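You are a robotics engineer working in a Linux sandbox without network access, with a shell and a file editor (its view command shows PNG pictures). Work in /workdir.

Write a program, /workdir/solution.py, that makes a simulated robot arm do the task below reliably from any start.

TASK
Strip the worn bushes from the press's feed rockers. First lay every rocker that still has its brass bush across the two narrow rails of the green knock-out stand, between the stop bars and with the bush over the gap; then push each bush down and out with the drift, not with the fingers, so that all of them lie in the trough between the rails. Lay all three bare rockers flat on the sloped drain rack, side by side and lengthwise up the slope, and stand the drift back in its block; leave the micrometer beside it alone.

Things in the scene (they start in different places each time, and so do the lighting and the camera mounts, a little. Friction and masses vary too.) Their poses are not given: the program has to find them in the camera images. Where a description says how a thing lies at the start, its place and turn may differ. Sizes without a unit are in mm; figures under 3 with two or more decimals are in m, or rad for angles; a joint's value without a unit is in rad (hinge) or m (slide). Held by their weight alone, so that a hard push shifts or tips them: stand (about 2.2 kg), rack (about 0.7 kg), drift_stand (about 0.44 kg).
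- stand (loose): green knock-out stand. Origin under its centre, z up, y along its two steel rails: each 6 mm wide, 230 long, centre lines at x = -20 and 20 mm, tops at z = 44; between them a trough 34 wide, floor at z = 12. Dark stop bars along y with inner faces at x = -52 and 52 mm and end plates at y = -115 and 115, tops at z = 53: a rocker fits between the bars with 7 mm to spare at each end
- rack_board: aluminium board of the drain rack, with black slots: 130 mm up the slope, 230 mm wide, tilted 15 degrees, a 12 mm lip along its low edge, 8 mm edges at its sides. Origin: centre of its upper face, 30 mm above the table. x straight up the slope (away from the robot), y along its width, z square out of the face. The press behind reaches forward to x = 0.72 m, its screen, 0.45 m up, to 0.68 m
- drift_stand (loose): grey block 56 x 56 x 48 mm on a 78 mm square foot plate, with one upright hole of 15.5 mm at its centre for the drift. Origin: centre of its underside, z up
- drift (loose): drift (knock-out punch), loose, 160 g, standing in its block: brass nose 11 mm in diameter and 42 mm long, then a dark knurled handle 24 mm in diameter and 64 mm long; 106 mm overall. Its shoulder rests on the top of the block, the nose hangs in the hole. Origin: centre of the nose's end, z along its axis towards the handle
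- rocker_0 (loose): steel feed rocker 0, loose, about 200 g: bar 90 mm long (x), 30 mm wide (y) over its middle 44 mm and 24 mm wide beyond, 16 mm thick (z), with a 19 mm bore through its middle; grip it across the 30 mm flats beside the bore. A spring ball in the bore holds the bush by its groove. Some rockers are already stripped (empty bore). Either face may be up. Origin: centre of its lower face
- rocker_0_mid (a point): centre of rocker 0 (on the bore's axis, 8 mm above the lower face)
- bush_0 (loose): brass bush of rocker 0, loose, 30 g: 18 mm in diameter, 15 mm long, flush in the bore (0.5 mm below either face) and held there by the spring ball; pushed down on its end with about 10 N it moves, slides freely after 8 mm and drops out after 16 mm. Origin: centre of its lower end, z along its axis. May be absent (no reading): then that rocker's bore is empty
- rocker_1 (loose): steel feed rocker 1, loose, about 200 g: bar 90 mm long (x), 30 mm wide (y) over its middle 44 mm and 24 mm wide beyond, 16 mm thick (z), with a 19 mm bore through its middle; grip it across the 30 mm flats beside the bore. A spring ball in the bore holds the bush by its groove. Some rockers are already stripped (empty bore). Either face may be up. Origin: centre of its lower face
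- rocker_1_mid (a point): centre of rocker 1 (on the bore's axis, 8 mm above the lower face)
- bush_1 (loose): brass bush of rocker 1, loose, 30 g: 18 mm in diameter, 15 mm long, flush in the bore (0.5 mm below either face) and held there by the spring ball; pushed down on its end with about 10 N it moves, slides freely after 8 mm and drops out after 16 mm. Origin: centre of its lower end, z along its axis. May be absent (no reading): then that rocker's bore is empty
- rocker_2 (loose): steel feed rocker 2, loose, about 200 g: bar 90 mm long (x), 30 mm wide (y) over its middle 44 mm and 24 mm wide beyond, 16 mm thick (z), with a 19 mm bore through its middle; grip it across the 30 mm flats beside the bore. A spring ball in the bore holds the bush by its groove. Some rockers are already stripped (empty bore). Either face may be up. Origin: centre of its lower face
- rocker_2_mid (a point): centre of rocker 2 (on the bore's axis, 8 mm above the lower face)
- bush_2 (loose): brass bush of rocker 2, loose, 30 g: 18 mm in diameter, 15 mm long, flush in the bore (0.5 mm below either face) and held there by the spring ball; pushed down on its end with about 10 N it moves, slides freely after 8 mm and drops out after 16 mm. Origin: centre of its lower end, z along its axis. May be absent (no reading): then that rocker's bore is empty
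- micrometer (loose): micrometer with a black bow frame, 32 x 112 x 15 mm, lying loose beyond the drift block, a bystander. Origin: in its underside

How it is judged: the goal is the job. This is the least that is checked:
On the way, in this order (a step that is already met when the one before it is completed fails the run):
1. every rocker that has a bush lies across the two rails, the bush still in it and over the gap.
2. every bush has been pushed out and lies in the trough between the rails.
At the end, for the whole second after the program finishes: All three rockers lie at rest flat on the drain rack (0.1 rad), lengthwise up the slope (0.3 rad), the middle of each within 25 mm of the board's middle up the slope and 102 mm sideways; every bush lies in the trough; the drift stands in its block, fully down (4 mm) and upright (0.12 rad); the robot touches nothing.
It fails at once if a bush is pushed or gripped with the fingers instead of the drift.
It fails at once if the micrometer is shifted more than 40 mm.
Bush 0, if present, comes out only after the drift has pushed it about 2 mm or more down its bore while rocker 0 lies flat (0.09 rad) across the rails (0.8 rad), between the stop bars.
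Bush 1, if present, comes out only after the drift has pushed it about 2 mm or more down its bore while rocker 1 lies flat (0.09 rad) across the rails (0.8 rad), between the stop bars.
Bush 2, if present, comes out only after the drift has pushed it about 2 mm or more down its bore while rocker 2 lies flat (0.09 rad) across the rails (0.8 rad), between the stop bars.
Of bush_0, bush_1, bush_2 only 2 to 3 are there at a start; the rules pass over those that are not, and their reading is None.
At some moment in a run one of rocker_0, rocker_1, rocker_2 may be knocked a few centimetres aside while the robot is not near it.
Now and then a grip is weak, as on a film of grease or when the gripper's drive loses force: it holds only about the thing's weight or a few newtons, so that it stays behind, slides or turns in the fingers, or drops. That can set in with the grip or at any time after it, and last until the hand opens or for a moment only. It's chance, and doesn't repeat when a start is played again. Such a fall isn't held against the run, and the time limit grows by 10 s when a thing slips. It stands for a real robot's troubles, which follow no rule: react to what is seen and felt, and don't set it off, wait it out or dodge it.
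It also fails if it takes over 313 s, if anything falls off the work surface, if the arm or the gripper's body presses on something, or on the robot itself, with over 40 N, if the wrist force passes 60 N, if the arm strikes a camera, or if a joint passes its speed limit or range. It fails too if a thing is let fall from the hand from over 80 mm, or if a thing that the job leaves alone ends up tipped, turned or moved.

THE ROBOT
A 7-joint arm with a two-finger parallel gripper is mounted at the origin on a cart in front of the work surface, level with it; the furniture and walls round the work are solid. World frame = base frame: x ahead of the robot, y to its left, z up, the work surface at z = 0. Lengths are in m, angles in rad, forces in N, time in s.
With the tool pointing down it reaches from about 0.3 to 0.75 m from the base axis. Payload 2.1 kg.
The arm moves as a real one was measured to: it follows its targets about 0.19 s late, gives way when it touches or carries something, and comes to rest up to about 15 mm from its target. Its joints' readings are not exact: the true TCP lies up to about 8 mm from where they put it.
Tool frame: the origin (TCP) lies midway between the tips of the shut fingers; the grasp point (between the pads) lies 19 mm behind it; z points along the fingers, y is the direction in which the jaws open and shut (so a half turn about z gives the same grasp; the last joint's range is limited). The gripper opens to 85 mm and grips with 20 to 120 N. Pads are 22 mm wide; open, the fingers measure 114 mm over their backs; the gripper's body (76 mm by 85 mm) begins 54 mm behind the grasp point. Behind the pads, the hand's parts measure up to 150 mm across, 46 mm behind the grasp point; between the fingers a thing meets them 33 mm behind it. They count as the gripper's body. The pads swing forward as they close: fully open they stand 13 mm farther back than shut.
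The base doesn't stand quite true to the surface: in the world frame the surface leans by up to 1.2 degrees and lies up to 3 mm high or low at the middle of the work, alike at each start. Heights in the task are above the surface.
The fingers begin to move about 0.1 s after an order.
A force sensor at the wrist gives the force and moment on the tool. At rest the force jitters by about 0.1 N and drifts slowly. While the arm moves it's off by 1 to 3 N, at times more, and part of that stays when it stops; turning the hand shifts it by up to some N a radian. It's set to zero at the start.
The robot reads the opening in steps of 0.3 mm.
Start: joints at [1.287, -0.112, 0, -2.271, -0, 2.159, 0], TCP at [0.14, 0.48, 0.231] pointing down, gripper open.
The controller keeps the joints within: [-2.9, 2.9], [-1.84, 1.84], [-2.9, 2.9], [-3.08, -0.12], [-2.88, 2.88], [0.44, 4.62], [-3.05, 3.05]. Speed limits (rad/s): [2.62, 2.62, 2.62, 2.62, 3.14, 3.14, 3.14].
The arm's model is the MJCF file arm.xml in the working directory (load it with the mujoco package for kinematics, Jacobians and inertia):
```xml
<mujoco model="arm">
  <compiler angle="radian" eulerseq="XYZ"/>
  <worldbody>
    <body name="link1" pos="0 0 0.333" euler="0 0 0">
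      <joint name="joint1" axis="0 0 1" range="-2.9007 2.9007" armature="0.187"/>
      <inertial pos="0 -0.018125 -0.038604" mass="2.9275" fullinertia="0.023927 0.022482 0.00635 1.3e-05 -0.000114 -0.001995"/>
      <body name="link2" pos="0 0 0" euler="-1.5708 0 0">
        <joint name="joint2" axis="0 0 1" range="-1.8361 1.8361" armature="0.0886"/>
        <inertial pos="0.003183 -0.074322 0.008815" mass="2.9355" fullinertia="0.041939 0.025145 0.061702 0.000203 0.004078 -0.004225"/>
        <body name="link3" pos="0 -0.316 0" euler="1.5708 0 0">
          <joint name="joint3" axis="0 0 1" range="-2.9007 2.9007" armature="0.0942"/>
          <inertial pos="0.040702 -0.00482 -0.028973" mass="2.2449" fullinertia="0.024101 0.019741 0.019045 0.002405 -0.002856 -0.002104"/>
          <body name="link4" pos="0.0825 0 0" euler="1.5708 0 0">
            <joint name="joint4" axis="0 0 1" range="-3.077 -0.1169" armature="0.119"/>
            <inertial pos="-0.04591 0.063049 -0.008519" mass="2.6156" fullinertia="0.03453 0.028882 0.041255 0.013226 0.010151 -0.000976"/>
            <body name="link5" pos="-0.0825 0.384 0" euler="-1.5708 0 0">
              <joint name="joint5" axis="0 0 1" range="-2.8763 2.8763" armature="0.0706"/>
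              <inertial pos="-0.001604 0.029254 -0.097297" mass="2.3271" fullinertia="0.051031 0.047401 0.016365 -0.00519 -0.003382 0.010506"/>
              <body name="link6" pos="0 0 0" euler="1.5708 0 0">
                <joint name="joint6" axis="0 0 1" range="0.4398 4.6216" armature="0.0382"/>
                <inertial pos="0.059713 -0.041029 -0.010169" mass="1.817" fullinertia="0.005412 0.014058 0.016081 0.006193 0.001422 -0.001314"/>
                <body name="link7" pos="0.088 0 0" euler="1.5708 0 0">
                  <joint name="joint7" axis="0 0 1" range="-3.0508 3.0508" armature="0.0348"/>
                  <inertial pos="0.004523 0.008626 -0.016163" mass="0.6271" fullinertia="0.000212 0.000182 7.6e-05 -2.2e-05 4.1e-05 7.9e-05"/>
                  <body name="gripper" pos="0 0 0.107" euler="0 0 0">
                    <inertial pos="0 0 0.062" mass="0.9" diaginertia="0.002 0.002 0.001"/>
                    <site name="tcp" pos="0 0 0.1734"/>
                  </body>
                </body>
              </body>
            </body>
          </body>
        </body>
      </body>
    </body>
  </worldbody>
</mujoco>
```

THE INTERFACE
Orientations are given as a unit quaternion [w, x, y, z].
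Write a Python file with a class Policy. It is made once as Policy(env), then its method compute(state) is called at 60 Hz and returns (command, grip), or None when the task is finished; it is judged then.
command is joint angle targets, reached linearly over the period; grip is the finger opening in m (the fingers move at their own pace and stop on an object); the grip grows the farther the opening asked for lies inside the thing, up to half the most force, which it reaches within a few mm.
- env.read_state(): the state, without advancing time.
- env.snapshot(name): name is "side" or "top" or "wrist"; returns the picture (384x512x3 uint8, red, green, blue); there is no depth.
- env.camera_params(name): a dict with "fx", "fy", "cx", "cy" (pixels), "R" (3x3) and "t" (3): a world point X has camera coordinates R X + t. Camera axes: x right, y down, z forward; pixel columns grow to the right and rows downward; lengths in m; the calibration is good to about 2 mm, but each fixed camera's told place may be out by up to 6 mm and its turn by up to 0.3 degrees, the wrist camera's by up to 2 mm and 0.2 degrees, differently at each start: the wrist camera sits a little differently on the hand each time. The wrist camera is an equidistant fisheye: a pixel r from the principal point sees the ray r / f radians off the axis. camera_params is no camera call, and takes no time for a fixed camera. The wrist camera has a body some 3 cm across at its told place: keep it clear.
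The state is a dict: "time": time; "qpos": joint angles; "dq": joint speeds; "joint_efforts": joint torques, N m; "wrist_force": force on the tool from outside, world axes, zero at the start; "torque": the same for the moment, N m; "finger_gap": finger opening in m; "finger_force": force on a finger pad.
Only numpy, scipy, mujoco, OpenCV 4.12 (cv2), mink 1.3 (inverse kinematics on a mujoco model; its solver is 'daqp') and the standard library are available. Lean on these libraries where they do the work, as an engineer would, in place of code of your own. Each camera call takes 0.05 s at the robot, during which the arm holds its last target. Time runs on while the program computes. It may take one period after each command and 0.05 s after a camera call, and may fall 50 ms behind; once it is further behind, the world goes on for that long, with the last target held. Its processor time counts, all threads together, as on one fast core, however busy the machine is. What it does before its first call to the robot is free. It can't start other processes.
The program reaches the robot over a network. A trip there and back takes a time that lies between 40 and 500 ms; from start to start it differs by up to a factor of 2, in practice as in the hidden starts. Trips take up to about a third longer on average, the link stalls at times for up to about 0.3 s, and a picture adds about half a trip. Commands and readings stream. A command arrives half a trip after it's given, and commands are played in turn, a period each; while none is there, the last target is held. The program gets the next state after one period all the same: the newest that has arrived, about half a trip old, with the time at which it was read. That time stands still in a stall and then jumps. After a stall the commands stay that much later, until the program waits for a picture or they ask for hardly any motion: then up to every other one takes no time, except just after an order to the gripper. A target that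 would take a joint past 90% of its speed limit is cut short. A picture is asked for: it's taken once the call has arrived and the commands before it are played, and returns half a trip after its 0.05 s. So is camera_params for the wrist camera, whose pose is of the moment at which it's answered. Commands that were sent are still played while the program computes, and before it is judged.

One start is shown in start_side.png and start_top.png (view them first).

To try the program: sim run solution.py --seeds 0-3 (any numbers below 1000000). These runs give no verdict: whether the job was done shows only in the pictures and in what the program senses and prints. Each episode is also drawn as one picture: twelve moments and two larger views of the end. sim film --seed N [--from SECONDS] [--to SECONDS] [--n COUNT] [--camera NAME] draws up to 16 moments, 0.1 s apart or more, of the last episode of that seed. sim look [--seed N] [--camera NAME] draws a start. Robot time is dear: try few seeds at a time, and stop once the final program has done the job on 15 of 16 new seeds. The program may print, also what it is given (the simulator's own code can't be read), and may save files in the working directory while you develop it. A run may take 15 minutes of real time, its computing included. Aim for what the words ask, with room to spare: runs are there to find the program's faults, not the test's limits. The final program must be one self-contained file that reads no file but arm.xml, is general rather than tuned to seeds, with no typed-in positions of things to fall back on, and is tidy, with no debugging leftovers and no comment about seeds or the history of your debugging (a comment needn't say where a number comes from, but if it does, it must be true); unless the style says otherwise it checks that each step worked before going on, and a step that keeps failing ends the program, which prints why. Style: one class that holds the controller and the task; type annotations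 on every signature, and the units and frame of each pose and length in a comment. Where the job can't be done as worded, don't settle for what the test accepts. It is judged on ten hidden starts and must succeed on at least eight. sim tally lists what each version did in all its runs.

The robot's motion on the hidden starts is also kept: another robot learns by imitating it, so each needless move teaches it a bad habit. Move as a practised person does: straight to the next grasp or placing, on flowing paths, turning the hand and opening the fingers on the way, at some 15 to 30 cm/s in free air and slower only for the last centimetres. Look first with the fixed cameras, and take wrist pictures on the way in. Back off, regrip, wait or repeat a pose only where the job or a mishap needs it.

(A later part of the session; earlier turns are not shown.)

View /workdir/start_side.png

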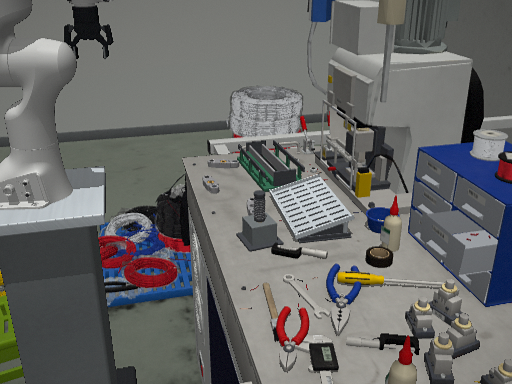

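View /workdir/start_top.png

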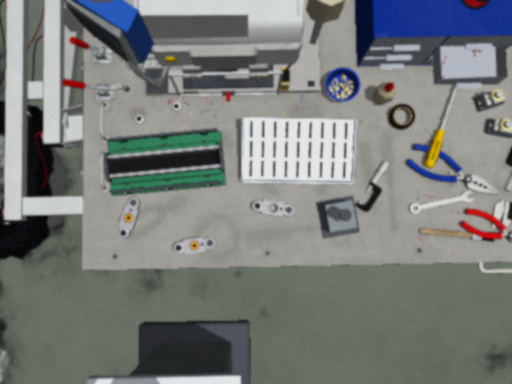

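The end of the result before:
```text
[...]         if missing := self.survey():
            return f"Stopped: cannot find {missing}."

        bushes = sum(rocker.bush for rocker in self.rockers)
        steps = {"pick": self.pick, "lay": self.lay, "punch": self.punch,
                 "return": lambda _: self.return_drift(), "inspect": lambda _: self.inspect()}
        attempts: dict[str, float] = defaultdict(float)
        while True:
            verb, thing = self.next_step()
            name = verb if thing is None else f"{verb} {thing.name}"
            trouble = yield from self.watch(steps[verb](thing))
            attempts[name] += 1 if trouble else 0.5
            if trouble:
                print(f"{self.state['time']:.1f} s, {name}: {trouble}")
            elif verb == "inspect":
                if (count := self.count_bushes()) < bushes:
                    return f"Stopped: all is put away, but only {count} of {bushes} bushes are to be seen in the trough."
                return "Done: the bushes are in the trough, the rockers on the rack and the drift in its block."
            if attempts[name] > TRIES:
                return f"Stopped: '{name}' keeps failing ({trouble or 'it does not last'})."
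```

```bash
cd /workdir; cp solution.py old/solution_before_tidy.py; cat dev/ed.py; cat dev/mk.py | head -80; cat > /tmp/tidy.py <<'EOF'
s = open('/workdir/solution.py').read()
def rep(a, b):
    global s
    assert s.count(a) == 1, (s.count(a), a)
    s = s.replace(a, b)

rep('''Lengths are in m, angles in rad, forces in N and times in s, unless a comment says mm.
A pose is a 4x4 matrix, in the world (robot base) frame unless a comment says otherwise.
''', '''Lengths are in m, angles in rad, forces in N and times in s, unless a comment says mm.
A pose is a 4x4 matrix, in the world (robot base) frame unless a comment says otherwise;
offsets written after `pose @` are in that pose's own frame.
''')
rep('''View = SimpleNamespace              # a picture with its camera
Thing = SimpleNamespace             # a rocker, the drift or a fixture
Grasp = SimpleNamespace             # hand pose, the thing's width there and the finger opening
''', '''View = SimpleNamespace              # a picture with its camera; `to_camera`: pose of the world in the camera frame
Thing = SimpleNamespace             # a rocker, the drift or a fixture; `pose`: world frame
Grasp = SimpleNamespace             # `hand`: world pose; the thing's `width` there and the finger `opening`, m
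''')
rep('''FAST, NEAR, SLOW, TOUCH = 0.28''', '''FAST, NEAR, SLOW, TOUCH = 0.28''')
rep('''WORK_CENTRE, WORK_REACH = (0.53, -0.17), (0.2, 0.4)  # world x, y: the area searched from above
CLEAR_HEIGHT = 0.08           # above the table: clears the stand, the rack and rockers on them
RAIL_TOP = 0.044              # stand frame z
BLOCK_TOP = 0.048             # block frame z
RACK_HEIGHT = 0.030           # board's centre above the table
RACK_SLOPE = np.radians(15)
RACK_PITCH = 0.0245           # rack frame y, between the columns of slots
ROCKER_HALF = 0.008           # rocker frame z of its upper face
NOSE_END, SHOULDER = -0.074, -0.032  # drift frame z
BRIM = -0.0057                # fingertips' depth below a rocker's centre, when they grip just its brim
SPACING = 0.072               # stand or rack frame y, between rockers side by side
''', '''WORK_CENTRE, WORK_REACH = (0.53, -0.17), (0.2, 0.4)  # m, world x, y: the area searched from above
CLEAR_HEIGHT = 0.08           # m above the table: clears the stand, the rack and rockers on them
RAIL_TOP = 0.044              # m, stand frame z
BLOCK_TOP = 0.048             # m, block frame z
RACK_HEIGHT = 0.030           # m, board's centre above the table
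RACK_SLOPE = np.radians(15)
RACK_PITCH = 0.0245           # m, rack frame y, between the columns of slots
ROCKER_HALF = 0.008           # m, rocker frame z of its upper face
NOSE_END, SHOULDER = -0.074, -0.032  # m, drift frame z
BRIM = -0.0057                # m, fingertips' depth below a rocker's centre, when they grip just its brim
SPACING = 0.072               # m, stand or rack frame y, between rockers side by side
''')
rep('''        self.load = 0.0             # downward force on the hand that is to be allowed for''',
    '''        self.load = 0.0             # N, downward force on the hand that is to be allowed for''')
rep('''# ordered finger opening''', '''# m, ordered finger opening''')
rep('''# network round trip''', '''# s, network round trip''')
rep('''# hand pose at the start, out of''', '''# world pose of the hand at the start, out of''')
rep('''# hand waypoints: world xyz, yaw, pitch, roll''', '''# hand waypoints: world xyz (m), yaw, pitch, roll''')
rep('''`lost`: it is useless.
''', '''`lost`: it is useless.
        # `hull`: points that enclose a thing, m in its own frame. `weight`: N.
''')
rep('''# poses on the table at which the rockers lay at first''', '''# world poses in which the rockers lay at first''')
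rep('''# its pose by the top camera''', '''# its world pose by the top camera''')
rep('''        return self.turned(np.vstack([self.rocker_face if facing else self.rocker_tips, self.rocker_rim, far_rim]), over)
''', '''        edges = np.vstack([self.rocker_face if facing else self.rocker_tips, self.rocker_rim, far_rim])
        return self.turned(edges, over)
''')
rep('''                change = np.linalg.solve(jacobian.T * robust @ jacobian + np.eye(6), jacobian.T * robust @ shift - moved)
''', '''                weighted = jacobian.T * robust
                change = np.linalg.solve(weighted @ jacobian + np.eye(6), weighted @ shift - moved)
''')
rep('''`spread` is the expected error of the pose along and about its own axes.''', '''`spread` is the expected error of the pose along (m) and about (rad) its own axes.''')
rep('''        self.block.pose, score = max((self.search(view, self.block_shape, plate, 0.008, self.yaws(-0.04, 0.04, 0.04))[0]
                                      for plate, _ in plates), key=lambda hit: hit[1])
''', '''        blocks = [self.search(view, self.block_shape, plate, 0.008, self.yaws(-0.04, 0.04, 0.04))[0]
                  for plate, _ in plates]
        self.block.pose, score = max(blocks, key=lambda hit: hit[1])
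''')
rep('''            pads = self.pose((0, 0, 0.02 if thing is self.drift else 0.006))
            slips = [self.pose((0, 0, -slide)) @ pads @ self.pose(pitch=turn) @ np.linalg.inv(pads) @ self.grasp.in_hand
''', '''            pads = 0.02 if thing is self.drift else 0.006  # m, hand frame z of the contact
            slips = [self.pose((0, 0, pads - slide), pitch=turn) @ self.pose((0, 0, -pads)) @ self.grasp.in_hand
''')
rep('''        bodies = "".join(f'<body name="{name}"><freejoint name="{name}"/>{geoms}</body>' for name, geoms in solids.items())
''', '''        bodies = "".join(f'<body name="{name}"><freejoint name="{name}"/>{geoms}</body>'
                         for name, geoms in solids.items())
''')
rep('''        moving = np.isin(self.solids.geom_bodyid[self.layout.contact.geom], [self.solids.body(name).id for name in movers])
''', '''        pairs = self.solids.geom_bodyid[self.layout.contact.geom]
        moving = np.isin(pairs, [self.solids.body(name).id for name in movers])
''')
rep('''            for yaw, (pitch, roll) in itertools.product((0, np.pi / 2), {(slant, 0), (-slant, 0), (0, slant), (0, -slant)}):
''', '''            leans = [(slant, 0), (-slant, 0), (0, slant), (0, -slant)] if slant else [(0, 0)]
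            for yaw, (pitch, roll) in itertools.product((0, np.pi / 2), leans):
''')
rep('''        return max((distance * direction for distance in (0.012, 0.02, 0.03, 0.045) for direction in directions), key=merit)
''', '''        offsets = [distance * direction for distance in (0.012, 0.02, 0.03, 0.045) for direction in directions]
        return max(offsets, key=merit)
''')
rep('''                yield from self.travel(self.shifted(self.waypoint(), fixture.pose[:3, :3] @ (0.04, -np.sign(y) * 0.06, 0.02)))
''', '''                sidestep = (0.04, -np.copysign(0.06, y), 0.02)  # m, fixture frame
                yield from self.travel(self.shifted(self.waypoint(), fixture.pose[:3, :3] @ sidestep))
''')
rep('''f"Stopped: all is put away, but only {count} of {bushes} bushes are to be seen in the trough."''',
    '''f"Stopped: all is put away, but only {count} of {bushes} bushes are seen in the trough."''')
rep('''        """Extend the path straight to a hand pose; False if `until` cut it short."""''',
    '''        """Extend the path straight to a hand pose at a speed in m/s; False if `until` (default: never) cut it short."""''')
rep('''    def spot(self, view: View, thing: Thing, sought: bool = False) -> bool:''', '''    def spot(self, view: View, thing: Thing, sought: bool = False) -> None:''')
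rep('''False, not thing.seen
        return found
''', '''False, not thing.seen
''')
rep('''        def above_bore(height: float, aside: float = 0.0) -> Array:
''', '''        def above_bore(height: float, aside: float = 0.0) -> Array:
            """Hand pose with the nose's end `height` above the rocker and `aside` along the rails; m."""
''')
rep('''        def above_hole(height: float, aside: Vector = (0, 0)) -> Array:
''', '''        def above_hole(height: float, aside: Vector = (0, 0)) -> Array:
            """Hand pose with the nose's end `height` above the block and `aside` in the standing drift's xy; m."""
''')
rep('''        """The pose in which a rocker is to lie at a y of the stand or the rack."""''',
    '''        """The world pose in which a rocker is to lie at a y (m) in the frame of the stand or the rack."""''')
rep('''        x, y, z, yaw = self.coordinates(local)[:4]
        along = abs''', '''        x, y, z, yaw = self.coordinates(local)[:4]  # m and rad, in the frame of the middle seat
        along = abs''')
rep('''        the fingertips' depth beyond that point, the thing's width, the opening and the drawback."""''',
    '''        the fingertips' depth beyond that point, the thing's width, the opening (all m) and the drawback."""''')
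rep('''            way = [(0, width + 0.0025), (0, opening), (0.015, opening), (0.035, opening), (0.06, opening)]
''', '''            # m: heights along the hand's z, with the finger gap there
            way = [(0, width + 0.0025), (0, opening), (0.015, opening), (0.035, opening), (0.06, opening)]
''')
rep('''        for height, speed in ((run_in, NEAR), (0.005, SLOW), (-0.010, TOUCH)):
''', '''        for height, speed in ((run_in, NEAR), (0.005, SLOW), (-0.010, TOUCH)):  # m along `up` from the goal
''')
rep('''            rise = (0.04 if rocker.bush else 0.055) * placing.target[:3, 2]
''', '''            rise = (0.04 if rocker.bush else 0.055) * placing.target[:3, 2]  # m, world frame
''')
rep('''        hover = self.raised(grasp.hand, height / grasp.hand[2, 2])
''', '''        hover = self.raised(grasp.hand, height / grasp.hand[2, 2])  # world pose on the hand's way in
''')
rep('''        height = self.stand.pose[2, 3] + CLEAR_HEIGHT
''', '''        height = self.stand.pose[2, 3] + CLEAR_HEIGHT  # m, world z at which the TCP crosses
''')
open('/workdir/solution.py','w').write(s)
EOF
python /tmp/tidy.py; awk 'length>120{print FNR": "$0}' solution.py; grep -n "spot" dev/mk.py
```

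```text
s=open('/workdir/solution.py').read()
def between(a,b,new):
    global s
    i=s.index(a); j=s.index(b,i); s=s[:i]+new+s[j:]
def rep(a,b):
    global s
    assert s.count(a)==1,(s.count(a),a); s=s.replace(a,b)
def save(): open('/workdir/solution.py','w').write(s)
"""build dev/run.py = solution + logging wrapper (+ optional fault injection file)"""
import sys
s=open('/workdir/solution.py').read().replace('class Policy:','class Base:')
s+='''

import pickle, time, os, traceback
def show(T):
    return f"{np.round(T[:3,3]*1000,1)} {np.round(Rotation.from_matrix(T[:3,:3]).as_euler('ZYX',degrees=True),1)}"
class Logged(Base):
    def __init__(s,env):
        np.set_printoptions(suppress=True,precision=1,linewidth=200)
        s.fm=[];s.ms=[];s.t0=time.time();s.L=[];s.P=[];s.E=[];s.F=[]; super().__init__(env)
    def ev(s,t): s.E.append(f"{s.state['time']:6.2f} {t}")
    def look(s,c):
        t=s.state['time']; v=super().look(c); s.E[-1]+=f" took {s.state['time']-t:.2f}"; return v
    def develop(s,im,c):
        v=super().develop(im,c); v.id=len(s.P); s.P.append(dict(world={k.name:(k.pose.copy(),k.seen,getattr(k,'lost',0),getattr(k,'bush',0)) for k in (s.stand,s.rack,s.block,s.drift,*s.rockers)},gin=getattr(s.grasp,'in_hand',None),im=im,cam=c,st=s.state,k=len(s.L),mount=s.mount.copy(),view=v,held=s.held and s.held.name,in_hand=s.in_hand.copy()))
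        s.ev(f"PIC {len(s.P)-1} {c} err {(v.hand[:3,3]-s.path[-1][:3])*1000} dq {abs(s.state['dq']).max():.3f}"); return v
    def fit(s,views,shape,pose,*a,**k):
        r=super().fit(views,shape,pose,*a,**k); s.lastm=r[1]; s.fm.append(round(r[1],2))
        for v in views: s.F.append((v.id,shape(s.eye(v,r[0])),r[0],r[1]))
        return r
    def fit_thing(s,*a):
        r=super().fit_thing(*a); s.lastm=r[1]; s.ms.append(round(r[1],2)); return r
    def locate(s,view,f):
        g0=f.pose.copy(); s.fm=[]; r=super().locate(view,f); s.ev(f"  locate {f.name} {show(f.pose)} m {s.fm} d {(f.pose-g0)[:3,3]*1000}"); return r
    def spot(s,view,k,**kw):
        g=k.pose.copy(); s.ms=[]; r=super().spot(view,k,**kw); f=s.support(k.pose); loc=f" on {f.name} {show(s.lying(k.pose,f.pose))}" if f and k is not s.drift else ''
        s.ev(f"  spot {k.name} {'LOST' if k.lost else '' if r else 'unseen' if k.seen else 'DOUBT'} {show(k.pose)} m {s.ms} d {(k.pose-g)[:3,3]*1000} brass {s.brass_in_bore(view,k.pose):.2f}{loc}"); return r
    def find(s,k):
        s.ev(f'FIND {k.name}'); yield from super().find(k); s.ev(f"  found {not k.lost} {show(k.pose)} z-axis {k.pose[:3,2]*100}")
    def check_grip(s,view):
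        g=s.in_hand.copy(); r=super().check_grip(view); s.ev(f"  in_hand {r} {show(s.in_hand)} m {s.lastm:.2f} was {show(g)} mount {s.mount[:3,3]*1000}"); return r
    def plan_grasp(s,k,h):
        g=super().plan_grasp(k,h)
        if g is None or np.linalg.norm((g.hand-k.pose)[:2,3])>.004 or abs(g.opening-.046)>1e-6 or s.tilt(g.hand)>.1 or s.tilt(k.pose)>.1: s.ev(f"  grasp {g and (show(g.hand),show(np.linalg.inv(k.pose)@g.hand),g.opening)}")
        return g
    def plan_slide(s,k):
        r=super().plan_slide(k); s.ev(f'SLIDE {r*1000}'); return r
    def grip(s,t,g):
        r=yield from super().grip(t,g); s.ev(f"grip {t.name} {r} gap {s.state['finger_gap']*1000:.1f} ff {s.state['finger_force']:.0f} F {s.state['wrist_force']} err {(s.hand()[:3,3]-s.path[-1][:3])*1000}"); return r
    def touch_down(s,g,*a):
        r=yield from super().touch_down(g,*a); s.ev(f"touch {r*1000:.1f} F {s.state['wrist_force']} err {(s.hand()[:3,3]-g[:3,3])*1000}"); return r
    def lower(s,g,*a):
        r=yield from super().lower(g,*a)
        if not r: s.ev(f"BLOCKED F {s.state['wrist_force']} err {(s.hand()[:3,3]-g[:3,3])*1000}")
        return r
    def watch(s,step):
        r=yield from super().watch(step)
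        if r: s.ev('TROUBLE '+r)
        return r
    def survey(s):
        r=super().survey(); s.ev(f"trip {s.trip:.3f} stand {show(s.stand.pose)} rack {show(s.rack.pose)} block {show(s.block.pose)}")
        for k in s.rockers: s.ev(f"  {k.name} {show(k.pose)} {k.bush}")
        return r
    def compute(s,st):
        t0=time.process_time()
        try: r=super().compute(st)
        except Exception: print(traceback.format_exc()); r=None
        dt=time.process_time()-t0
        if dt>0.04: s.ev(f"  cpu {dt:.3f}")
        if r is None:
            tag=f"{s.lens['top']['t'][0]*1e5%10000:04.0f}"; print('log',tag,'wall',round(time.time()-s.t0))
            for p in s.P: p['view']={k:v for k,v in vars(p['view']).items() if k not in ('cues','fixture')}
            pickle.dump(dict(L=s.L,P=s.P,F=s.F,lens=s.lens,mount=s.mount),open(f'/workdir/data/run{tag}.pkl','wb'))
            open(f'/workdir/data/run{tag}.txt','w').write('\\n'.join(s.E)+'\\n')
        else: s.L.append(dict(st=st,cmd=r[0],grip=r[1],ref=s.planned[-1],goal=s.window@np.array(s.path),hand=s.hand(),trim=s.trim,sl=s.sliding,br=s.bracing,cpu=dt,touch=s.touching,held=s.held and s.held.name))
        return r
'''
s+=open(sys.argv[1]).read() if len(sys.argv)>1 else 'class Policy(Logged): pass\n'
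open('/workdir/dev/run.py','w').write(s)
27:    def spot(s,view,k,**kw):
28:        g=k.pose.copy(); s.ms=[]; r=super().spot(view,k,**kw); f=s.support(k.pose); loc=f" on {f.name} {show(s.lying(k.pose,f.pose))}" if f and k is not s.drift else ''
29:        s.ev(f"  spot {k.name} {'LOST' if k.lost else '' if r else 'unseen' if k.seen else 'DOUBT'} {show(k.pose)} m {s.ms} d {(k.pose-g)[:3,3]*1000} brass {s.brass_in_bore(view,k.pose):.2f}{loc}"); return r
```

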